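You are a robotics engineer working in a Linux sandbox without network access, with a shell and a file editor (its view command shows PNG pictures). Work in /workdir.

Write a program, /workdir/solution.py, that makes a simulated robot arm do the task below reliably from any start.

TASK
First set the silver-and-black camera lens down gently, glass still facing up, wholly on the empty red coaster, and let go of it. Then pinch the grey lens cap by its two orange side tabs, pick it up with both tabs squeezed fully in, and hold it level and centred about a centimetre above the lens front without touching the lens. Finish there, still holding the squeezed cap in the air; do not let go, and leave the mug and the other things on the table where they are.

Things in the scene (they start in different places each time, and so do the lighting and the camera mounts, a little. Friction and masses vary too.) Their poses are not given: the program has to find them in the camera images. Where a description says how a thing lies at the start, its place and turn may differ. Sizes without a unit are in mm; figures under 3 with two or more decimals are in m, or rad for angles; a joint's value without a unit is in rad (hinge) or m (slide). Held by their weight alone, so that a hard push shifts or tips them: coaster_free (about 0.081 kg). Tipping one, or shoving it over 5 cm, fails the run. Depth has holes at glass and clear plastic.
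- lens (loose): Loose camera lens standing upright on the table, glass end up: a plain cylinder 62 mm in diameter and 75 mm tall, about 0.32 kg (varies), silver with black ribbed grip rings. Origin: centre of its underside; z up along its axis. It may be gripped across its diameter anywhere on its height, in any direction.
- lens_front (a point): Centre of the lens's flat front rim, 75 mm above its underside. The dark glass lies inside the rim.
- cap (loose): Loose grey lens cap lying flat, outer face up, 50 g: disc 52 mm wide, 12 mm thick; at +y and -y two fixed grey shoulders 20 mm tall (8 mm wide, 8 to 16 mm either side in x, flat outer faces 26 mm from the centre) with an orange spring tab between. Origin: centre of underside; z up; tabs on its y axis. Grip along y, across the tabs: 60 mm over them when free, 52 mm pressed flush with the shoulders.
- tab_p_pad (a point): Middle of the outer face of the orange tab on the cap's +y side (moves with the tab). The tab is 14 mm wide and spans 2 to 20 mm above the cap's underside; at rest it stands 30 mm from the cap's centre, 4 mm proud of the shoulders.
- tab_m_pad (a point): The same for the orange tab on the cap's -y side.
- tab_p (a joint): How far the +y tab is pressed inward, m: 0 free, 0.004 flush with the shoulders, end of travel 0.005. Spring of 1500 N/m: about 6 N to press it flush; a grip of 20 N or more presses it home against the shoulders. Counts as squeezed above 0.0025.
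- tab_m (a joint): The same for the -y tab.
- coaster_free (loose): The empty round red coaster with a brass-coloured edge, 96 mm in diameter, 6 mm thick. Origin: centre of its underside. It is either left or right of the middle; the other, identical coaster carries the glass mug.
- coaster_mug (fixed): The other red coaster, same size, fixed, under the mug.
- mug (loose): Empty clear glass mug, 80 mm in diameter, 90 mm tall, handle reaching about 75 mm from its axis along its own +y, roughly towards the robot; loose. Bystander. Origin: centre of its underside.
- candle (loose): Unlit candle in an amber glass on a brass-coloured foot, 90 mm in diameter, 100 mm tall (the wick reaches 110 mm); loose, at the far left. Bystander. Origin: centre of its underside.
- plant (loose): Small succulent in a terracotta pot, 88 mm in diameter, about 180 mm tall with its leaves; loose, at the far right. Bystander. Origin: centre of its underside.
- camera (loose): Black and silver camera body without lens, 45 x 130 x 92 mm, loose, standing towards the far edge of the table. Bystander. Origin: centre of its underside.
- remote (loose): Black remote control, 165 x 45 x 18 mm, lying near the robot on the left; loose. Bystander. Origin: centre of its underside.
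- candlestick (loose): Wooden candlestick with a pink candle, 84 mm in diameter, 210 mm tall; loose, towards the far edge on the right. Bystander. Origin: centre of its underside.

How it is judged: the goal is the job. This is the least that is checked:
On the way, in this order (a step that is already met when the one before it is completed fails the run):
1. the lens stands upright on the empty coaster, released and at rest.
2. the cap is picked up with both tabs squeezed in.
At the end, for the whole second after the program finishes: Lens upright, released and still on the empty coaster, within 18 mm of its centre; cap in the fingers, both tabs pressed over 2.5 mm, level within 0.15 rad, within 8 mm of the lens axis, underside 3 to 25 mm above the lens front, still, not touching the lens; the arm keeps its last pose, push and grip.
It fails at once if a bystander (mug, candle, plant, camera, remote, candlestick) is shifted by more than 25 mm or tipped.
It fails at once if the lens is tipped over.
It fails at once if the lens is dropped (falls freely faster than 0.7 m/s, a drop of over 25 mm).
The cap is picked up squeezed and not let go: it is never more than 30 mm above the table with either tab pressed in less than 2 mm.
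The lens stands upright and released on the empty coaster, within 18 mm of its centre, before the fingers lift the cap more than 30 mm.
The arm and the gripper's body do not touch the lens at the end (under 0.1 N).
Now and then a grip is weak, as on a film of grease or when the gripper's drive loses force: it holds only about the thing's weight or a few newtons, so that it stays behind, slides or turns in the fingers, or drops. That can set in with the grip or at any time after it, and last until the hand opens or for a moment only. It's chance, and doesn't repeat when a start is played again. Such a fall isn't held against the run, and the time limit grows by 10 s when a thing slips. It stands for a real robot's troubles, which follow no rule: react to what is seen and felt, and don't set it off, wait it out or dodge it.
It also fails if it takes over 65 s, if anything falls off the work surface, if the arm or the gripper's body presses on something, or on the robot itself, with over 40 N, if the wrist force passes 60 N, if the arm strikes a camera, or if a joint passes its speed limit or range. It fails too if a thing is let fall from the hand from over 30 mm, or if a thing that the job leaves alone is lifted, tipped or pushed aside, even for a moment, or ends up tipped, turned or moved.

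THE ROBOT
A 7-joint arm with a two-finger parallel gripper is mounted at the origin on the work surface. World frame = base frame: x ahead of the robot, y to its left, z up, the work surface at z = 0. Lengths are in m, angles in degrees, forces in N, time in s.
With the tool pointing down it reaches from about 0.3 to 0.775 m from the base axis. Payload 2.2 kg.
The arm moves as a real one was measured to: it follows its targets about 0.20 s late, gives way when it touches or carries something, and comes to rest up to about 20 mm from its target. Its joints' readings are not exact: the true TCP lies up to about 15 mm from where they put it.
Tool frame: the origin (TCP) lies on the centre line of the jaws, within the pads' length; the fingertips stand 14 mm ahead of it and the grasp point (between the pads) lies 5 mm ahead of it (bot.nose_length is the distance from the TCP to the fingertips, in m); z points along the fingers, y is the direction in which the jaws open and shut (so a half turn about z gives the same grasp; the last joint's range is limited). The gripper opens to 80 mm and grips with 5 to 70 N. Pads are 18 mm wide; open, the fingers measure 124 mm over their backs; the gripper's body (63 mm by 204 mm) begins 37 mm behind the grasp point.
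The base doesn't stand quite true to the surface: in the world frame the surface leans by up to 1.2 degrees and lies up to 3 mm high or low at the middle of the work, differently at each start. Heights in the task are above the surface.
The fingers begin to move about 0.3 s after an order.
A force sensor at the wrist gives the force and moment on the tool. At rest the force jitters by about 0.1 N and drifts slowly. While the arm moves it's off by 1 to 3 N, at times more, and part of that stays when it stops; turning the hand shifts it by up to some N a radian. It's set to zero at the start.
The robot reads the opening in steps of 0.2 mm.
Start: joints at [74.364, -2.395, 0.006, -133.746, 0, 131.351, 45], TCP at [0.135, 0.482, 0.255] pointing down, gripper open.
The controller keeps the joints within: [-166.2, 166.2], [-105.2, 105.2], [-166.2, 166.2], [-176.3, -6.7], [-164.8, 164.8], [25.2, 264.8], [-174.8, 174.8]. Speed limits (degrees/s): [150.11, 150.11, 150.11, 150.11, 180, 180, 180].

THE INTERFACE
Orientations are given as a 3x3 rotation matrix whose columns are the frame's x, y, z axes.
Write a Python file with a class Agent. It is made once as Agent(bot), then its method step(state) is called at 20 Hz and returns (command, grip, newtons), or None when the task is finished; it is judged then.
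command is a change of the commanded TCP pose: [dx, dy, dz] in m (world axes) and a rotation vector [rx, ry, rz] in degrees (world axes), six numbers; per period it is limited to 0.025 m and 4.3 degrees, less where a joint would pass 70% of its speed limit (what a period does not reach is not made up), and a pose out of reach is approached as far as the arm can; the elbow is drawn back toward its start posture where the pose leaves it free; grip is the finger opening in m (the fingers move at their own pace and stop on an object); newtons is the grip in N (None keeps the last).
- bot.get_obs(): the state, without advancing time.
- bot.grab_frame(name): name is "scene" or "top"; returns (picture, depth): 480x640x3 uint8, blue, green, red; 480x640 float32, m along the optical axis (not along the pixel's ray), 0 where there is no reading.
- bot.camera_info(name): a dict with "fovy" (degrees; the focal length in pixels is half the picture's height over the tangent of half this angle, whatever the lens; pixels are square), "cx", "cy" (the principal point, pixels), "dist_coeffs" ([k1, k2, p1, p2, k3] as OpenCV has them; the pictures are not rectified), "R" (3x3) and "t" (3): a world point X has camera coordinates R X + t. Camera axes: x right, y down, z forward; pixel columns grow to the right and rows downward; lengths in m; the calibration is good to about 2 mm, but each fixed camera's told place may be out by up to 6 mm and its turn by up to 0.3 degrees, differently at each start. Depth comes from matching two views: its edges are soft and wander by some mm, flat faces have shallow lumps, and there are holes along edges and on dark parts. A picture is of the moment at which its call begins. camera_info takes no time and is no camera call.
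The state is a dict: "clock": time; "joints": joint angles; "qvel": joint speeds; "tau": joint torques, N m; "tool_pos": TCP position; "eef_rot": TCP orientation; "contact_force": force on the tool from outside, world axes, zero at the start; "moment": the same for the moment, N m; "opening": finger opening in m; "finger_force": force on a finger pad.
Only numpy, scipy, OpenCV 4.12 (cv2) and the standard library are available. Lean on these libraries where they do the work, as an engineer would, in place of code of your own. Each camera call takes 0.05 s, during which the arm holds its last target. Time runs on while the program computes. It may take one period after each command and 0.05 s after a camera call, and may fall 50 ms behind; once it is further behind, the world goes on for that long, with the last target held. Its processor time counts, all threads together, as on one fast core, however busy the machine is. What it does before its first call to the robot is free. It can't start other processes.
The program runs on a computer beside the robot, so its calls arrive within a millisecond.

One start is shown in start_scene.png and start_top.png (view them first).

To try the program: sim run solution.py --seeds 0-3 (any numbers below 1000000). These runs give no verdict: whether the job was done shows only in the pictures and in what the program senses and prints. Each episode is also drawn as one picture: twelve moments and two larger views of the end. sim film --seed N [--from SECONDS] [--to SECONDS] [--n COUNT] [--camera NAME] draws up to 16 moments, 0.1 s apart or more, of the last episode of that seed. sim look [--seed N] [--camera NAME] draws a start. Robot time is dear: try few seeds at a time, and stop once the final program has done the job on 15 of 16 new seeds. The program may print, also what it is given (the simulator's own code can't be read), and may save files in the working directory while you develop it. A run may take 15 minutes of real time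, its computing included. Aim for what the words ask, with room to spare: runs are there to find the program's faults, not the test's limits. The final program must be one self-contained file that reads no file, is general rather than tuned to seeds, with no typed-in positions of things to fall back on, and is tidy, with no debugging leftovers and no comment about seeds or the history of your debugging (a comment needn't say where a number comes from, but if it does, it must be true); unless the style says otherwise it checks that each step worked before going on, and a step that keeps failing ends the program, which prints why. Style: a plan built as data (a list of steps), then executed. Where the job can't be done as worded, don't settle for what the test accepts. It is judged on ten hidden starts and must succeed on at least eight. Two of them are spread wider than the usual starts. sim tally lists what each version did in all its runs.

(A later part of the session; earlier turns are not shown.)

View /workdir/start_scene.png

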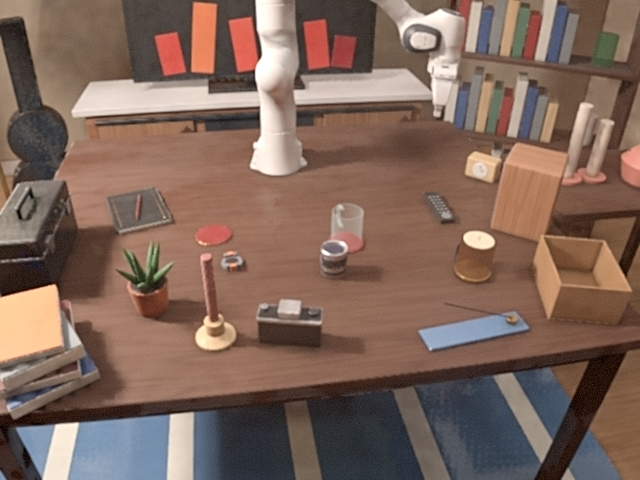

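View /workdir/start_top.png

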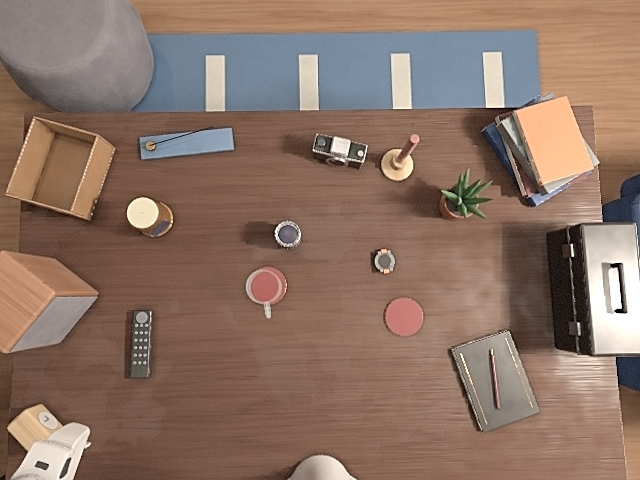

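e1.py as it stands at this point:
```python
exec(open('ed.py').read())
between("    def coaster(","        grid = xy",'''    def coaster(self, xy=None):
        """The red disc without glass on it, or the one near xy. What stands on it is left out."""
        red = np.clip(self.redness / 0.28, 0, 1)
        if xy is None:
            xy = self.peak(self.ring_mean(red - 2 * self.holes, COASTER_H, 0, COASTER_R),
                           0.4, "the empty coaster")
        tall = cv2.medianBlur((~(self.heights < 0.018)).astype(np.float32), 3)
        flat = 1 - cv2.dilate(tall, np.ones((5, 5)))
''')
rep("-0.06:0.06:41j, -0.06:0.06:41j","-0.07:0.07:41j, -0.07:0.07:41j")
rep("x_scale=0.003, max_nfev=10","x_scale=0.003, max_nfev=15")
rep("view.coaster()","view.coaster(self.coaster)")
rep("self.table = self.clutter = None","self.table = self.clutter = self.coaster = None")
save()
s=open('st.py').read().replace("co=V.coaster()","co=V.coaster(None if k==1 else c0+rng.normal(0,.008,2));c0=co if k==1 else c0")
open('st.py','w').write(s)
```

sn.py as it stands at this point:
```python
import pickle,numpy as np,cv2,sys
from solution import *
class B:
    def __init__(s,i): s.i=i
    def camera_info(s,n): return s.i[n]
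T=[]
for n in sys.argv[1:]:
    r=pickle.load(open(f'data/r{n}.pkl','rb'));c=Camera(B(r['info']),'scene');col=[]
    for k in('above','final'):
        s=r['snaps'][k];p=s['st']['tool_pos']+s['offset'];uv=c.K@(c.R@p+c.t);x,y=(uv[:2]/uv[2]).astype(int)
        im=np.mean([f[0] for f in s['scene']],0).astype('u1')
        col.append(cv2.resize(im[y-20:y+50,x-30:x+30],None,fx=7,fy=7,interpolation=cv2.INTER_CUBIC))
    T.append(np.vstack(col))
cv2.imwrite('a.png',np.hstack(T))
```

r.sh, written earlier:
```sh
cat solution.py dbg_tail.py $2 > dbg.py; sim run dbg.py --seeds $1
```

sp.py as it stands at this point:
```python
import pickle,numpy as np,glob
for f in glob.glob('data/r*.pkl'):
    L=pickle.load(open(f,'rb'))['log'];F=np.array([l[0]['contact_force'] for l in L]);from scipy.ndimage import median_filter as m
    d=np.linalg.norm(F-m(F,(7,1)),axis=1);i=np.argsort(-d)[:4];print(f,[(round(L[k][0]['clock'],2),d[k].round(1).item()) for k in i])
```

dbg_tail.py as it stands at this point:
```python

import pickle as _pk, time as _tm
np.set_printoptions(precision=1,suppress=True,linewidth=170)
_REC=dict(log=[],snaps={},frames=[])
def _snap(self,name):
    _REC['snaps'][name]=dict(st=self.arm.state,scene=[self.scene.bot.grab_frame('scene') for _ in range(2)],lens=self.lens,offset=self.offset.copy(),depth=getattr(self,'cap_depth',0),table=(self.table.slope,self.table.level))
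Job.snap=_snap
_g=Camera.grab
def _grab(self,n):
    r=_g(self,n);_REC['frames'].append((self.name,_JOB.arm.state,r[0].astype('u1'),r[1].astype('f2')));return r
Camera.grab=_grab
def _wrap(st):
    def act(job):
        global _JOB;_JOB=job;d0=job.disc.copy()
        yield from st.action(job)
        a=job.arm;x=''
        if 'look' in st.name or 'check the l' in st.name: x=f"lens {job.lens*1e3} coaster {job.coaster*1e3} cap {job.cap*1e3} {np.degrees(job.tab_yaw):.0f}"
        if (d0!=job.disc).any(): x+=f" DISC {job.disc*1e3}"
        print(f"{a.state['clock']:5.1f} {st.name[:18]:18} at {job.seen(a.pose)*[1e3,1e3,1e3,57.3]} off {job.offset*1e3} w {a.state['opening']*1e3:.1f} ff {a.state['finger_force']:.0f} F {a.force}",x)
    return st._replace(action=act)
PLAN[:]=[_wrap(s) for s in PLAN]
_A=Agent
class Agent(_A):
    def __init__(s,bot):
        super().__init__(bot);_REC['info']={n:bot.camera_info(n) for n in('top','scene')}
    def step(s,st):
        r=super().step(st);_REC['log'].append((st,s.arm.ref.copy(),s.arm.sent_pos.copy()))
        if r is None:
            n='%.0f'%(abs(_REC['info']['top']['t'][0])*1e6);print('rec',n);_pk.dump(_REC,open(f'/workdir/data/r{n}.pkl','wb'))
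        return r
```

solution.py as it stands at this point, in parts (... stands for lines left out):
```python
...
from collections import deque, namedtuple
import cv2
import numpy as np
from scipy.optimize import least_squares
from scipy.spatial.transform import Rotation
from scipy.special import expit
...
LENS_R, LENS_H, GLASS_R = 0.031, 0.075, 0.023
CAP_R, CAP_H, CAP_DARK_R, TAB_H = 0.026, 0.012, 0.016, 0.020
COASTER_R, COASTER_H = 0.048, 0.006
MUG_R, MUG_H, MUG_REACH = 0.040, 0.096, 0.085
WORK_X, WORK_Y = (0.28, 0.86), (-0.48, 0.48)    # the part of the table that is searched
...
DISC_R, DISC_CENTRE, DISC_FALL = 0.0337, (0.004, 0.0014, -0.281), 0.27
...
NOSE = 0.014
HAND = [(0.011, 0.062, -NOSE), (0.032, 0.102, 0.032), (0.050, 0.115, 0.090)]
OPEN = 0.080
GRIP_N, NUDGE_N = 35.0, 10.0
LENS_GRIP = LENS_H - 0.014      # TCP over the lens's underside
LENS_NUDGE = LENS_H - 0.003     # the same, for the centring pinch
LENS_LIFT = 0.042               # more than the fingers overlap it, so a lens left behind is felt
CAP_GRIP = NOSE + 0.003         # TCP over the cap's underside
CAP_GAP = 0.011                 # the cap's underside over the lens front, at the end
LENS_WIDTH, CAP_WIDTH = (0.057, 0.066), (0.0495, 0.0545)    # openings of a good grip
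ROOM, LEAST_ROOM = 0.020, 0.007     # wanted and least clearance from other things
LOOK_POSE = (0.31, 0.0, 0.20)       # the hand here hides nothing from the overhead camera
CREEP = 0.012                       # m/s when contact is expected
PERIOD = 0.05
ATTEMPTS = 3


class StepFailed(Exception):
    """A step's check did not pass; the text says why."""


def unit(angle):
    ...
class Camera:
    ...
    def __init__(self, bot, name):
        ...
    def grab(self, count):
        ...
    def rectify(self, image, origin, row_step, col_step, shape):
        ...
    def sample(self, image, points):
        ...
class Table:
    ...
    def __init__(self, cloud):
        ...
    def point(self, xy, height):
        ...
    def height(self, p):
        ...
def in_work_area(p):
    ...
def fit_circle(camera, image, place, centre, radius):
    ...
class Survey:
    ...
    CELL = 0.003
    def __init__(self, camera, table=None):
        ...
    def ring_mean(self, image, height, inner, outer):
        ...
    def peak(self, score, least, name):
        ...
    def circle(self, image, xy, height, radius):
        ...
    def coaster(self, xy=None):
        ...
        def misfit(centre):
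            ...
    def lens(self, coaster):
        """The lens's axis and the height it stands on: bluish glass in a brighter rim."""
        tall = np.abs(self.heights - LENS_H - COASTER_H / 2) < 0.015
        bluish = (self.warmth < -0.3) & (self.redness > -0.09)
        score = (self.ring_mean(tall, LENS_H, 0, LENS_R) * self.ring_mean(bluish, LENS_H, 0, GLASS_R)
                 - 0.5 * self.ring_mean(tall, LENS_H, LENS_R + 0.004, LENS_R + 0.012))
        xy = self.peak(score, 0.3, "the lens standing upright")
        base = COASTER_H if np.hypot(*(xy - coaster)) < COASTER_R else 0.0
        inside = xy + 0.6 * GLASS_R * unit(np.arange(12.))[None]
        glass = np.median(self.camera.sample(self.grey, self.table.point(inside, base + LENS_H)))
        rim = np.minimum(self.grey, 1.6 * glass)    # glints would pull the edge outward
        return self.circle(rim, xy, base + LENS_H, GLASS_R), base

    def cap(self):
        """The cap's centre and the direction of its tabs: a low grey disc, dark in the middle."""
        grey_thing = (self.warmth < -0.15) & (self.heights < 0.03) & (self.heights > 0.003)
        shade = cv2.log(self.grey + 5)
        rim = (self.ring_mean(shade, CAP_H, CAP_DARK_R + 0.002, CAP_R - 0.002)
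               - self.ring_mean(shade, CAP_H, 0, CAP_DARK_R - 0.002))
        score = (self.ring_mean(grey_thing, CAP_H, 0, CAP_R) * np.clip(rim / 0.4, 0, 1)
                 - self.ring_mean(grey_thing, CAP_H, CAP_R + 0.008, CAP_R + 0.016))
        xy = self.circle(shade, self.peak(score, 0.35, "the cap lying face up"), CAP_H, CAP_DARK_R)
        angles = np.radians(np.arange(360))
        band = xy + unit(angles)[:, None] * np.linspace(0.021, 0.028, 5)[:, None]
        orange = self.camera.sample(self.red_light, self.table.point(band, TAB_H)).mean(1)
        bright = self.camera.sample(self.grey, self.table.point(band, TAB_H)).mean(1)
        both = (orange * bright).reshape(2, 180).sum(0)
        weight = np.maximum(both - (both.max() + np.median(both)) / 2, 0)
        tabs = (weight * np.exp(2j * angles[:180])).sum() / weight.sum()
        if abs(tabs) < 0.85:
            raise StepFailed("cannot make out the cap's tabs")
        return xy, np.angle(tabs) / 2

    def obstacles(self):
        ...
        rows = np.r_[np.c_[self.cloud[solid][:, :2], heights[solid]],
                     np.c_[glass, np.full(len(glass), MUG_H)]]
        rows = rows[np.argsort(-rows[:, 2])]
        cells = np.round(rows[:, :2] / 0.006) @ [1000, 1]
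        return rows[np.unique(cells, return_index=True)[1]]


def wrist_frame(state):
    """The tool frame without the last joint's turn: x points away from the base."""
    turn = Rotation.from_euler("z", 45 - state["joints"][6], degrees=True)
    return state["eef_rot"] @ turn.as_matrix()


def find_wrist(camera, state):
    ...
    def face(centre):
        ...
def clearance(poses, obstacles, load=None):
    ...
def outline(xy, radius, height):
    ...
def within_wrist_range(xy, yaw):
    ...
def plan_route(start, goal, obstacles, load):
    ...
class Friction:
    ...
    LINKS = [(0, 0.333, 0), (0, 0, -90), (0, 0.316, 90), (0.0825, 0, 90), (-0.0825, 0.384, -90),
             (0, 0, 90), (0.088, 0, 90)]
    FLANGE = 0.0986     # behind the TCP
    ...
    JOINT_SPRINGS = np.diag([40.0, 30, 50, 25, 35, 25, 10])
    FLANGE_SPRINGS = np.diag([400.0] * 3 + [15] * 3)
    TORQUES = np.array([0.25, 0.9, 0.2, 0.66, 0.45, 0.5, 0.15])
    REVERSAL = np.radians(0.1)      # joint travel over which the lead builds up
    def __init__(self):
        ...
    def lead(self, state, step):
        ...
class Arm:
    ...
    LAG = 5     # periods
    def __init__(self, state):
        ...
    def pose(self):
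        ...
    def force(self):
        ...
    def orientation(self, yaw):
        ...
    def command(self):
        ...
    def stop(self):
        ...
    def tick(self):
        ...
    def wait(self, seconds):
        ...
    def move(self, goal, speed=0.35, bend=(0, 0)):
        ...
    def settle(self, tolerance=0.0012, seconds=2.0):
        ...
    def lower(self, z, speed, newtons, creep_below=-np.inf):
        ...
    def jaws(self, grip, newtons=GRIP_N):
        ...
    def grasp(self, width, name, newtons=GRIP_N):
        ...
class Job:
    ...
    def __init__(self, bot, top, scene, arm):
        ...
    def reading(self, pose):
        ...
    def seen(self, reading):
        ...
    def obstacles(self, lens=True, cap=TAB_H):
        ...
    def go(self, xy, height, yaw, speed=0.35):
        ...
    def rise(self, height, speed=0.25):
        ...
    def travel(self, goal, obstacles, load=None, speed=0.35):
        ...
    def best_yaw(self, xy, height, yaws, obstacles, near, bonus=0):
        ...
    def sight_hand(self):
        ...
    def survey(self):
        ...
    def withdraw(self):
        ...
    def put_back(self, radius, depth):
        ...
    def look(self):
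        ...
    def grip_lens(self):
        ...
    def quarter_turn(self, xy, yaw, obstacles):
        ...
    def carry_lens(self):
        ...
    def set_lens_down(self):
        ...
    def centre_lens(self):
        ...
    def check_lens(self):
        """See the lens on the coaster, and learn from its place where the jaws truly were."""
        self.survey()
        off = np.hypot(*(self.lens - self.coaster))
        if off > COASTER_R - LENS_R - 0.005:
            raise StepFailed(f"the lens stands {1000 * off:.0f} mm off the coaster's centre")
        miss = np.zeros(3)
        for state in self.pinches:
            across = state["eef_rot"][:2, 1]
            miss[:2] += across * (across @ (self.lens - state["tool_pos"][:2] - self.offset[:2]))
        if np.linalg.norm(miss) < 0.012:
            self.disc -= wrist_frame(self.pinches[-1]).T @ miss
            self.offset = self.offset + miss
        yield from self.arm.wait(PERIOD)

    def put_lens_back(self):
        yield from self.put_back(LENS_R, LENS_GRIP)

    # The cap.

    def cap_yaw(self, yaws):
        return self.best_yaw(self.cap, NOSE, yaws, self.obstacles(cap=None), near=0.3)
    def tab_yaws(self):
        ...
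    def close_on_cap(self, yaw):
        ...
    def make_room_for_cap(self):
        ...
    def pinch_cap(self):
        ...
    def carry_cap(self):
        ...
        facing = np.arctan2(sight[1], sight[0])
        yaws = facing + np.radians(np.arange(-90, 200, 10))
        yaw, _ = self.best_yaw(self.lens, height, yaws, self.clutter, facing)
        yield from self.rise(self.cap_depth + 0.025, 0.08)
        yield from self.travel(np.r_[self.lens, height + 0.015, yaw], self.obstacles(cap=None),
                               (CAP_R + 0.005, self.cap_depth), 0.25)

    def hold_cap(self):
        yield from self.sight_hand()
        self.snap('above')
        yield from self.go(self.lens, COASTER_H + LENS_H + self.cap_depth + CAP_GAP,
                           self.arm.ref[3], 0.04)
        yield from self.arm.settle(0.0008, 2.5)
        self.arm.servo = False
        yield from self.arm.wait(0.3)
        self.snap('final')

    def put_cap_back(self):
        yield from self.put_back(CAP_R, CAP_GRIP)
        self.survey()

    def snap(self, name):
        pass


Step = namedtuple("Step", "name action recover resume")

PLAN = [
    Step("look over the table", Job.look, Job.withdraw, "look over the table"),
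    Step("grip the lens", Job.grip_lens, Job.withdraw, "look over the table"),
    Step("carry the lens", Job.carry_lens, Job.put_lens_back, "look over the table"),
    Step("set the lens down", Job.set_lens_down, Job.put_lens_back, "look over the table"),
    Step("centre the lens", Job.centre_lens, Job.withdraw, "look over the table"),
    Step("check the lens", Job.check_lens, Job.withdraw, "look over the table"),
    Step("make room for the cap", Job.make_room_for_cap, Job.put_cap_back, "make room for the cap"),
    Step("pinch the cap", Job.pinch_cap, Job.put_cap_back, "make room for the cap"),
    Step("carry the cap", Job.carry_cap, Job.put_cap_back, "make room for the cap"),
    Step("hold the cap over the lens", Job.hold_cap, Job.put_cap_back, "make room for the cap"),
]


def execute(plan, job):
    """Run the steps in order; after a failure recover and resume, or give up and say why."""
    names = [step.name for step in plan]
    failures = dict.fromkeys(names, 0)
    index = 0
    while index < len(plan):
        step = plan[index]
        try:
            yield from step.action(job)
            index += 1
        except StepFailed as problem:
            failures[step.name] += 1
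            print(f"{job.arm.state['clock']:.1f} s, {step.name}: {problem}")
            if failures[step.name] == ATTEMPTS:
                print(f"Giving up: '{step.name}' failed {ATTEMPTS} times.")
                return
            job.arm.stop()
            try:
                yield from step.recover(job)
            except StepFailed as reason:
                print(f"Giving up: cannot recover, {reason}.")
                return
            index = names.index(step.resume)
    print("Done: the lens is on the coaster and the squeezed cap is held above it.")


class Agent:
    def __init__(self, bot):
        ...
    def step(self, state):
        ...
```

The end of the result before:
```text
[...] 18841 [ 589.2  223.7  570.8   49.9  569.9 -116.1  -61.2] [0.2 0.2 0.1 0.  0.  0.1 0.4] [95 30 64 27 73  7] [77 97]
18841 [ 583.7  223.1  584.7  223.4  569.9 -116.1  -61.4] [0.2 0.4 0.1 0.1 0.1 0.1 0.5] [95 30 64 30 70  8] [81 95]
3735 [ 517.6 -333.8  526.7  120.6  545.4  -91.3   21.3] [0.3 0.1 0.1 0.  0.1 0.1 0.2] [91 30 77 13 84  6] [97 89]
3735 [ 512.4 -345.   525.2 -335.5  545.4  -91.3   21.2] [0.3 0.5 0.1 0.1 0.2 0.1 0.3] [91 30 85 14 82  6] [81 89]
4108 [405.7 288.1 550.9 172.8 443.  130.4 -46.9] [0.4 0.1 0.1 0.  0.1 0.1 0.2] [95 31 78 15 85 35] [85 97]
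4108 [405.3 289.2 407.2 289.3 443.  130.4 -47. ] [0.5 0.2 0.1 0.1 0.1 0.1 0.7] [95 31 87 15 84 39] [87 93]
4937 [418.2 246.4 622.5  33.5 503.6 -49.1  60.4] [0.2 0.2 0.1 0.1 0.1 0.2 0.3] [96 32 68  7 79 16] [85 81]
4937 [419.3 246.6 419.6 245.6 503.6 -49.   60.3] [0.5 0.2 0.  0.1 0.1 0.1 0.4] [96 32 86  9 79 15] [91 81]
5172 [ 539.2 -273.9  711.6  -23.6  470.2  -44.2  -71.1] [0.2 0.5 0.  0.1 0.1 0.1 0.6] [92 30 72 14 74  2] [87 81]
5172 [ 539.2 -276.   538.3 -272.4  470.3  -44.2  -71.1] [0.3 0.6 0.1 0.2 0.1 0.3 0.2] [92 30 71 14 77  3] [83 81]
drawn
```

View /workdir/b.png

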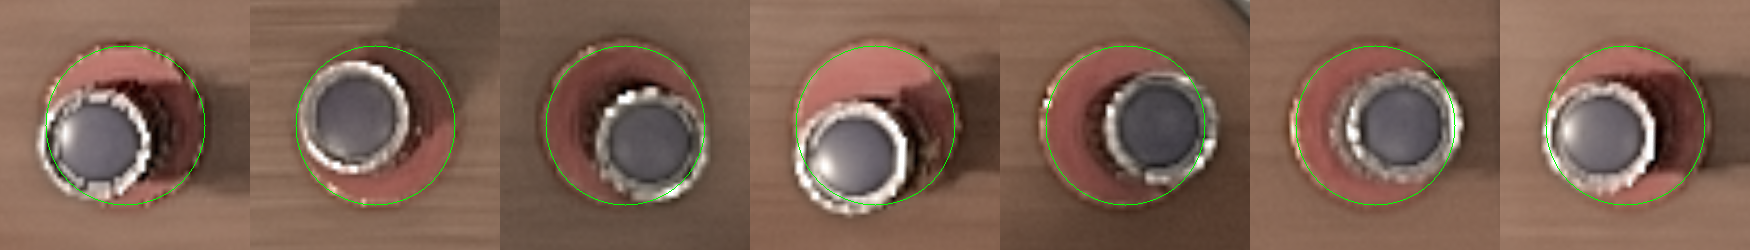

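```bash
cd /workdir; cat > e1.py <<'E'
exec(open('ed.py').read())
rep('0.3, "the lens standing','0.4, "the lens standing');rep('0.35, "the cap lying','0.5, "the cap lying')
rep('''def wrist_frame(''','''def find_ring(camera, picture, centre, inner, outer, tilts=(0.0,)):
    """Look from the side for a dark disc in a lighter ring, lying about level near centre.

    Returns the match (0 to 1), its shift in the view (right, up) and its tilt to the camera.
    """
    sight = (centre - camera.centre) / np.linalg.norm(centre - camera.centre)
    right = np.cross(sight, [0, 0, 1]) / np.hypot(*sight[:2])
    up = np.cross(right, sight)
    cell, half, size = 0.0005, 94, 64
    view = camera.rectify(cv2.cvtColor(picture, cv2.COLOR_BGR2GRAY), centre - half * cell * (up + right),
                          cell * up, cell * right, (2 * half + 1,) * 2)
    view = cv2.log(view + 10)[:, 14:-14]
    v, u = np.mgrid[-size:size + 1, -size:size + 1] * cell
    matches = []
    for tilt in tilts:
        r = np.hypot(u, v / np.sin(tilt - np.arcsin(sight[2])))
        model = cv2.GaussianBlur((r > inner).astype(np.float32), (0, 0), 0.002 / cell)
        score = cv2.matchTemplate(view, model, cv2.TM_CCOEFF_NORMED, mask=(r < outer).astype(np.float32))
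        _, best, _, (col, row) = cv2.minMaxLoc(np.nan_to_num(score, posinf=0))
        matches.append((best, (col + 14 + size - half) * cell, (row + size - half) * cell, tilt))
    best, *shift, tilt = max(matches)
    return best, np.array(shift), tilt


def wrist_frame(''')
save()
E
python3 e1.py; cat > cr.py <<'E'
import pickle,numpy as np,cv2,sys,glob,time,solution as S
np.set_printoptions(precision=1,suppress=True,linewidth=190)
class B:
    def __init__(s,i): s.i=i
    def camera_info(s,n): return s.i[n]
for f in sorted(glob.glob('data/r*.pkl')):
    r=pickle.load(open(f,'rb'));c=S.Camera(B(r['info']),'scene')
    for k in('above','final'):
        if k not in r['snaps']: continue
        s=r['snaps'][k];im=np.mean([x[0] for x in s['scene']],0).astype('f4');t=time.process_time()
        p=s['st']['tool_pos']+s['offset']+[0,0,.012-s['depth']]
        a=S.find_ring(c,im,p,.016,.025,np.arange(-.3,.5,.05));t=time.process_time()-t
        sl,lv=s['table'];b=S.find_ring(c,im,np.r_[s['lens'],s['lens']@sl+lv+.081],.023,.031)
        print(f[6:-4],k,'cap %.2f'%a[0],a[1]*1e3,'%.2f'%a[2],' lens %.2f'%b[0],b[1]*1e3,'diff',(a[1]-b[1])*1e3,'%.2f'%t)
E
python3 cr.py
```

```text
16423 above cap 0.93 [ 2.5 -6. ] -0.20  lens 0.66 [ 6. -6.] diff [-3.5  0. ] 0.09
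16423 final cap 0.91 [ 1.5 -6.5] -0.20  lens 0.67 [ 2.5 -8. ] diff [-1.   1.5] 0.09
17755 above cap 0.94 [ -3.5 -10. ] -0.05  lens 0.69 [ -3.5 -11. ] diff [0. 1.] 0.08
17755 final cap 0.96 [-3.5 -9. ] -0.05  lens 0.48 [-3.  10.5] diff [ -0.5 -19.5] 0.09
18841 above cap 0.84 [-5. -6.] -0.15  lens 0.49 [ 0.  -8.5] diff [-5.   2.5] 0.10
18841 final cap 0.91 [-3.5 -5. ] -0.10  lens 0.68 [  0. -11.] diff [-3.5  6. ] 0.09
4108 above cap 0.96 [-3.5  1.5] -0.10  lens 0.60 [-2.  -0.5] diff [-1.5  2. ] 0.10
4108 final cap 0.95 [-3.5  1.5] -0.15  lens 0.69 [ 2.  -0.5] diff [-5.5  2. ] 0.08
4937 above cap 0.90 [ 2. -2.] -0.05  lens 0.65 [ 5.  -2.5] diff [-3.   0.5] 0.08
4937 final cap 0.94 [ 2.  -1.5] -0.10  lens 0.51 [ 8. -6.] diff [-6.   4.5] 0.09
5172 above cap 0.89 [-2.5  2. ] -0.15  lens 0.60 [-1.5  2. ] diff [-1.  0.] 0.08
5172 final cap 0.88 [-3.  3.] -0.15  lens 0.68 [-0.5 -0.5] diff [-2.5  3.5] 0.09
```

```bash
cd /workdir; for sg in 0.0026 0.0032; do sed -i -E "s/\(0, 0\), [0-9.]+ \/ cell/(0, 0), $sg \/ cell/" solution.py; for r in .016 .015; do echo $sg $r; sed "s/p,.016/p,$r/" cr.py > cr2.py; python3 cr2.py | awk '{printf "%s ",$4} {match($0,/\] -?0\.[0-9]+/); printf "%s| ",substr($0,RSTART+2,RLENGTH-2)}'; echo; done; done
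```

```text
0.0026 .016
0.92 -0.20| 0.90 -0.25| 0.94 -0.05| 0.96 -0.05| 0.82 -0.15| 0.90 -0.10| 0.95 -0.10| 0.95 -0.15| 0.91 -0.05| 0.94 -0.10| 0.89 -0.20| 0.86 -0.15| 
0.0026 .015
0.91 -0.20| 0.89 -0.25| 0.93 -0.05| 0.95 -0.05| 0.81 -0.10| 0.90 -0.05| 0.94 -0.10| 0.94 -0.15| 0.90 -0.00| 0.93 -0.10| 0.86 -0.20| 0.84 -0.15| 
0.0032 .016
0.91 -0.20| 0.89 -0.25| 0.93 -0.05| 0.96 -0.05| 0.81 -0.20| 0.89 -0.10| 0.94 -0.15| 0.95 -0.20| 0.91 -0.05| 0.94 -0.10| 0.89 -0.20| 0.84 -0.15| 
0.0032 .015
0.90 -0.20| 0.87 -0.25| 0.92 -0.05| 0.94 -0.05| 0.79 -0.10| 0.89 -0.10| 0.93 -0.15| 0.94 -0.20| 0.90 -0.00| 0.92 -0.10| 0.86 -0.20| 0.82 -0.20|
```

```bash
cd /workdir; sed -i -E "s/\(0, 0\), [0-9.]+ \/ cell/(0, 0), 0.002 \/ cell/" solution.py; cat > e1.py <<'E'
exec(open('ed.py').read())
rep('''            self.offset = self.offset + miss
        yield from self.arm.wait(PERIOD)
''','''            self.offset = self.offset + miss
        yield from self.arm.wait(PERIOD)

    def sight_lens(self):
        """Note how far from its overhead place the side camera shows the lens front."""
        front = self.table.point(self.lens, COASTER_H + LENS_H)
        match, shift, _ = find_ring(self.scene, self.scene.grab(2)[0], front, GLASS_R, LENS_R)
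        self.side_shift = shift if match > GOOD_MATCH else None
        yield from self.arm.wait(PERIOD)
''')
between("    def hold_cap(","    def put_cap_back(",'''    def sight_cap(self):
        """The side camera's view of the held cap, against where the fingers should have it."""
        face = self.arm.pose[:3] + self.offset + [0, 0, CAP_H - self.cap_depth]
        return find_ring(self.scene, self.scene.grab(2)[0], face, CAP_DARK_R, CAP_R - 0.001,
                         SEEN_LEVEL + np.linspace(-0.3, 0.45, 11))

    def lower_cap(self):
        yield from self.sight_hand()
        self.first_view = self.sight_cap()
        self.snap('above')
        goal = self.reading(np.r_[self.lens, COASTER_H + LENS_H + self.cap_depth + CAP_GAP,
                                  self.arm.ref[3]])
        yield from self.arm.move(np.r_[goal[:2], self.arm.ref[2], goal[3]])
        if (yield from self.arm.lower(goal[2], 0.02, 3.0)):
            raise StepFailed("the cap touched the lens")
        yield from self.arm.settle(0.0008, 2.5)
        self.arm.servo = False
        yield from self.arm.wait(0.2)

    def check_cap(self):
        """See that the cap has neither slid nor turned in the fingers."""
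        match, shift, tilt = self.sight_cap()
        self.snap('final')
        if match < GOOD_MATCH:
            print("The side camera has no clear view of the cap; only its grip was checked.")
        elif abs(tilt - SEEN_LEVEL) > 0.24:
            raise StepFailed("the cap has turned in the fingers")
        elif self.side_shift is not None and abs(shift[1] - self.side_shift[1]) > 0.0045:
            raise StepFailed("the cap has slid in the fingers")
        elif self.first_view[0] > GOOD_MATCH and abs(shift[1] - self.first_view[1][1]) > 0.003:
            raise StepFailed("the cap is sliding in the fingers")
        yield from self.arm.wait(PERIOD)

''')
rep("PERIOD = 0.05\nATTEMPTS = 3\n","""GOOD_MATCH = 0.78                   # find_ring's score for a thing in plain view
SEEN_LEVEL = -0.12                  # find_ring's tilt for a level cap, rad
PERIOD = 0.05
""")
between("Step = namedtuple","def execute",'''# When a step's check fails, recover is run and the plan goes on from the step named by resume.
Step = namedtuple("Step", "name action recover resume attempts", defaults=[3])
LOOK, CAP = "look over the table", "make room for the cap"

PLAN = [
    Step(LOOK, Job.look, Job.withdraw, LOOK),
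    Step("grip the lens", Job.grip_lens, Job.withdraw, LOOK),
    Step("carry the lens", Job.carry_lens, Job.put_lens_back, LOOK),
    Step("set the lens down", Job.set_lens_down, Job.put_lens_back, LOOK),
    Step("centre the lens", Job.centre_lens, Job.withdraw, LOOK),
    Step("check the lens", Job.check_lens, Job.withdraw, LOOK),
    Step("sight the lens from the side", Job.sight_lens, Job.withdraw, LOOK),
    Step(CAP, Job.make_room_for_cap, Job.put_cap_back, CAP),
    Step("pinch the cap", Job.pinch_cap, Job.put_cap_back, CAP),
    Step("carry the cap", Job.carry_cap, Job.put_cap_back, CAP),
    Step("lower the cap over the lens", Job.lower_cap, Job.put_cap_back, CAP),
    Step("check the cap", Job.check_cap, Job.put_cap_back, CAP, attempts=2),
]


''')
s=s.replace("== ATTEMPTS","== step.attempts").replace("{ATTEMPTS}","{step.attempts}")
save()
t=open('dbg_tail.py').read()
t=t.replace("        print(f\"{a.state","        if st.name[:5] in('sight','make ','centr','carry','set t','lower') and not x: return\n        print(f\"{a.state")
t+='''
_fr=find_ring
def find_ring(*a):
    r=_fr(*a);print('      ring %.2f'%r[0],r[1]*1e3,'%.2f'%r[2]);return r
'''
open('dbg_tail.py','w').write(t)
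E
python3 e1.py; bash r.sh 10-15 | tee o.txt; python3 sn.py $(awk '/ rec /{print $2}' o.txt)
```

```text
seed 10: ran (32.75 s, 0.05 s of it while the program computed)
  peaks (forces smoothed over 0.04 s; joint_speed as a share of its limit): {'wrist_N': 4.9, 'joint_speed': 0.48}
  printed:
      0.1 look over the tabl at [134.1 479.2 247.6  74.4] off [0. 0. 0.] w 80.5 ff 0 F [ 0.1  0.  -0. ] lens [691.3 -34.7] coaster [ 633.4 -251.9] cap [564.5  21. ] 125
      6.8 grip the lens      at [691.5 -35.6  60.3 -20.1] off [ -4.5  -0.7 -14.5] w 61.1 ff 35 F [-1.1  0.8  2.6] 
     20.4 check the lens     at [307.5   0.5 199.6 -46.2] off [ -4.8   3.7 -14.9] w 80.0 ff 0 F [ 1.7  0.4 -0.2] lens [ 634.9 -249.5] coaster [ 633.8 -252.8] cap [564.5  21. ] 125 DISC [   4.7    3.7 -281. ]
          ring 0.40 [5. 6.] 0.00
     26.4 pinch the cap      at [565.1  21.   16.7 -55.3] off [ -6.6   1.7 -16.5] w 51.9 ff 35 F [ 1.6  0.  -0.1]  DISC [   4.7    3.7 -285.6]
          ring 0.60 [ 5.5 15. ] -0.42
          ring 0.43 [-8.  14.5] 0.33
    The side camera has no clear view of the cap; only its grip was checked.
     31.4 check the cap      at [ 634.7 -250.2  108.3   -4.7] off [ -4.4   3.4 -19.7] w 51.9 ff 35 F [ 0.8  0.8 -0.4] 
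    Done: the lens is on the coaster and the squeezed cap is held above it.
    rec 25714
seed 11: ran (31.95 s, 0.05 s of it while the program computed)
  peaks (forces smoothed over 0.04 s; joint_speed as a share of its limit): {'wrist_N': 5.99, 'joint_speed': 0.49}
  printed:
      0.1 look over the tabl at [134.1 479.2 257.6  74.4] off [0. 0. 0.] w 80.5 ff 0 F [-0.1 -0.  -0.1] lens [ 519.4 -176.2] coaster [ 527.2 -313.4] cap [482.7  -1.4] 11
      7.0 grip the lens      at [ 519.7 -175.9   59.9   -5.1] off [-10.9   4.1  -3.6] w 61.1 ff 35 F [-2.6  1.8  3.4] 
     19.1 check the lens     at [307.3  -1.6 199.5  46. ] off [-10.3   6.1  -4.6] w 80.0 ff 0 F [-0.6  0.6  0.3] lens [ 527.4 -313.1] coaster [ 525.5 -314.8] cap [482.7  -2.2] 12 DISC [   4.1    1.9 -281. ]
          ring 0.84 [-8.  -2.5] 0.00
     25.2 pinch the cap      at [483.3  -1.9  16.8  11.6] off [-12.7   1.   -3.5] w 51.8 ff 35 F [-0.9  0.6  0.1]  DISC [   4.1    1.9 -282.1]
          ring 0.80 [-5.5 -4.5] -0.27
          ring 0.77 [-8.  -3.5] -0.20
    The side camera has no clear view of the cap; only its grip was checked.
     30.6 check the cap      at [ 527.4 -312.5  108.     9.4] off [-9.7  5.9 -6.6] w 51.8 ff 35 F [-1.   0.7 -0.3] 
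    Done: the lens is on the coaster and the squeezed cap is held above it.
    rec 18085
seed 12: ran (51.56 s, 0.06 s of it while the program computed)
  peaks (forces smoothed over 0.04 s; joint_speed as a share of its limit): {'wrist_N': 4.45, 'joint_speed': 0.47}
  printed:
      0.1 look over the tabl at [134.1 479.2 258.2  74.4] off [0. 0. 0.] w 80.5 ff 0 F [-0.1  0.1  0. ] lens [680.5  -2.7] coaster [576.4 275.6] cap [599.1  76.1] 31
      6.8 grip the lens      at [680.8  -3.3  60.5  -0.1] off [-7.5  3.  -6.1] w 61.1 ff 35 F [-1.4  0.6  2.4] 
     20.7 check the lens     at [307.4   3.6 199.6  46.2] off [-5.9 -0.3 -4.5] w 80.0 ff 0 F [-0.3  0.5  0. ] lens [578.8 277.1] coaster [577.8 275.7] cap [599.1  76.2] 31 DISC [   2.7    2.4 -281. ]
          ring 0.91 [  0.5 -12. ] 0.00
     27.2 pinch the cap      at [599.9  76.4  16.6  31.2] off [-6.3  3.1 -5.8] w 51.9 ff 35 F [-0.   0.5  0.1]  DISC [   2.7    2.4 -280.9]
          ring 0.75 [-1.  -7.5] -0.42
          ring 0.81 [-0.5 -7. ] -0.42
    31.9 s, check the cap: the cap has turned in the fingers
     45.6 pinch the cap      at [600.5  79.8  16.6  30.7] off [-6.4  3.  -5.8] w 52.1 ff 35 F [-0.   0.6  0.1]  DISC [   2.7    2.4 -282. ]
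          ring 0.77 [ -0.5 -10.5] -0.12
          ring 0.81 [-0.5 -7. ] -0.42
    50.1 s, check the cap: the cap has turned in the fingers
    Giving up: 'check the cap' failed 2 times.
    rec 7366
seed 13: ran (31.41 s, 0.06 s of it while the program computed)
  peaks (forces smoothed over 0.04 s; joint_speed as a share of its limit): {'wrist_N': 5.7, 'joint_speed': 0.46}
  printed:
      0.1 look over the tabl at [134.1 479.2 242.5  74.4] off [0. 0. 0.] w 80.5 ff 0 F [-0.1  0.  -0.1] lens [615.3   3.5] coaster [511.4 207.4] cap [441.7  -0.3] 144
      6.6 grip the lens      at [615.6   3.4  60.5  -0.1] off [-3.5  3.6 -3. ] w 61.1 ff 35 F [-1.1  1.4  3.5] 
     18.6 check the lens     at [307.4   2.2 199.1  46.1] off [-2.3  0.3 -2.3] w 80.0 ff 0 F [ 0.6  0.2 -0.3] lens [513.4 208. ] coaster [513.5 208.5] cap [441.9  -0.2] 144 DISC [   3.     1.1 -281. ]
          ring 0.85 [-2.5 -3. ] 0.00
     25.2 pinch the cap      at [442.3   0.2  17.  -36.2] off [-2.7  3.1 -3. ] w 51.8 ff 35 F [ 2.3  1.  -0.3]  DISC [   3.     1.1 -283. ]
          ring 0.95 [-2.  -1.5] -0.04
          ring 0.96 [-1.  -1.5] -0.12
     30.1 check the cap      at [513.4 207.7 108.3 -17.3] off [-2.   0.5 -5. ] w 51.8 ff 35 F [ 1.6  1.  -0.5] 
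    Done: the lens is on the coaster and the squeezed cap is held above it.
    rec 11604
seed 14: ran (31.17 s, 0.07 s of it while the program computed)
  peaks (forces smoothed over 0.04 s; joint_speed as a share of its limit): {'wrist_N': 4.92, 'joint_speed': 0.46}
  printed:
      0.1 look over the tabl at [134.1 479.2 255.7  74.4] off [0. 0. 0.] w 80.5 ff 0 F [-0.1  0.1  0. ] lens [696.2  32.9] coaster [469.4 148.7] cap [543.5   2.4] 147
      6.8 grip the lens      at [696.5  32.8  60.6  -0.1] off [-9.3  6.3 -4.8] w 61.1 ff 35 F [-1.7  0.3  1.5] 
     18.9 check the lens     at [306.4   1.3 199.3  46.3] off [-9.4  2.7 -1.3] w 80.0 ff 0 F [ 0.3 -0.1 -0.6] lens [471.  149.3] coaster [470.3 148.4] cap [543.6   2.4] 147 DISC [   3.8    1.2 -281. ]
          ring 0.85 [-1. -4.] 0.00
     25.4 pinch the cap      at [544.3   2.3  16.7 -33.3] off [-9.3  5.9 -3. ] w 51.8 ff 35 F [-0.1  0.4  0. ]  DISC [   3.8    1.2 -281.6]
          ring 0.95 [-3.  -4.5] -0.12
          ring 0.96 [-2.5 -3.5] -0.12
     29.9 check the cap      at [471.2 149.  108.4 -14.4] off [-8.7  3.  -3. ] w 51.8 ff 35 F [-0.2  0.3 -0.4] 
    Done: the lens is on the coaster and the squeezed cap is held above it.
    rec 16966
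seed 15: ran (30.85 s, 0.05 s of it while the program computed)
  peaks (forces smoothed over 0.04 s; joint_speed as a share of its limit): {'wrist_N': 5.82, 'joint_speed': 0.44}
  printed:
      0.1 look over the tabl at [134.1 479.2 245.1  74.4] off [0. 0. 0.] w 80.5 ff 0 F [ 0.1  0.1 -0.1] lens [646.4  29.3] coaster [ 643.7 -240.6] cap [541.1  23.8] 95
      6.5 grip the lens      at [646.7  29.5  60.4 -25.1] off [-6.2  3.3 -6.3] w 61.1 ff 35 F [-0.2 -1.5  0.9] 
     15.8 check the lens     at [307.4  -0.8 199.6 -19.6] off [-5.   8.7 -7.1] w 80.0 ff 0 F [ 0.8 -1.1  0.5] lens [ 644.7 -239.2] coaster [ 643.  -241.2] cap [540.9  23.4] 95 DISC [   4.1    3.1 -281. ]
          ring 0.09 [-8.  -1.5] 0.00
     23.1 pinch the cap      at [542.   23.4  16.8  94.8] off [-6.9  4.9 -6. ] w 51.8 ff 35 F [-0.3  0.2  0.5]  DISC [   4.1    3.1 -282.5]
          ring 0.75 [-5. 14.] -0.42
          ring 0.21 [-6.  1.] -0.42
    The side camera has no clear view of the cap; only its grip was checked.
     29.6 check the cap      at [ 645.4 -239.4  109.4   -7.1] off [-4.5  8.6 -8.8] w 51.8 ff 35 F [ 0.4 -1.4 -0.3] 
    Done: the lens is on the coaster and the squeezed cap is held above it.
    rec 8710
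seed 10 drawn, picture: /workdir/pics/film_26_10.png
seed 11 drawn, picture: /workdir/pics/film_26_11.png
seed 12 drawn, picture: /workdir/pics/film_26_12.png
seed 13 drawn, picture: /workdir/pics/film_26_13.png
seed 14 drawn, picture: /workdir/pics/film_26_14.png
seed 15 drawn, picture: /workdir/pics/film_26_15.png
6 run
```

View /workdir/a.png

View /workdir/pics/film_26_15.png

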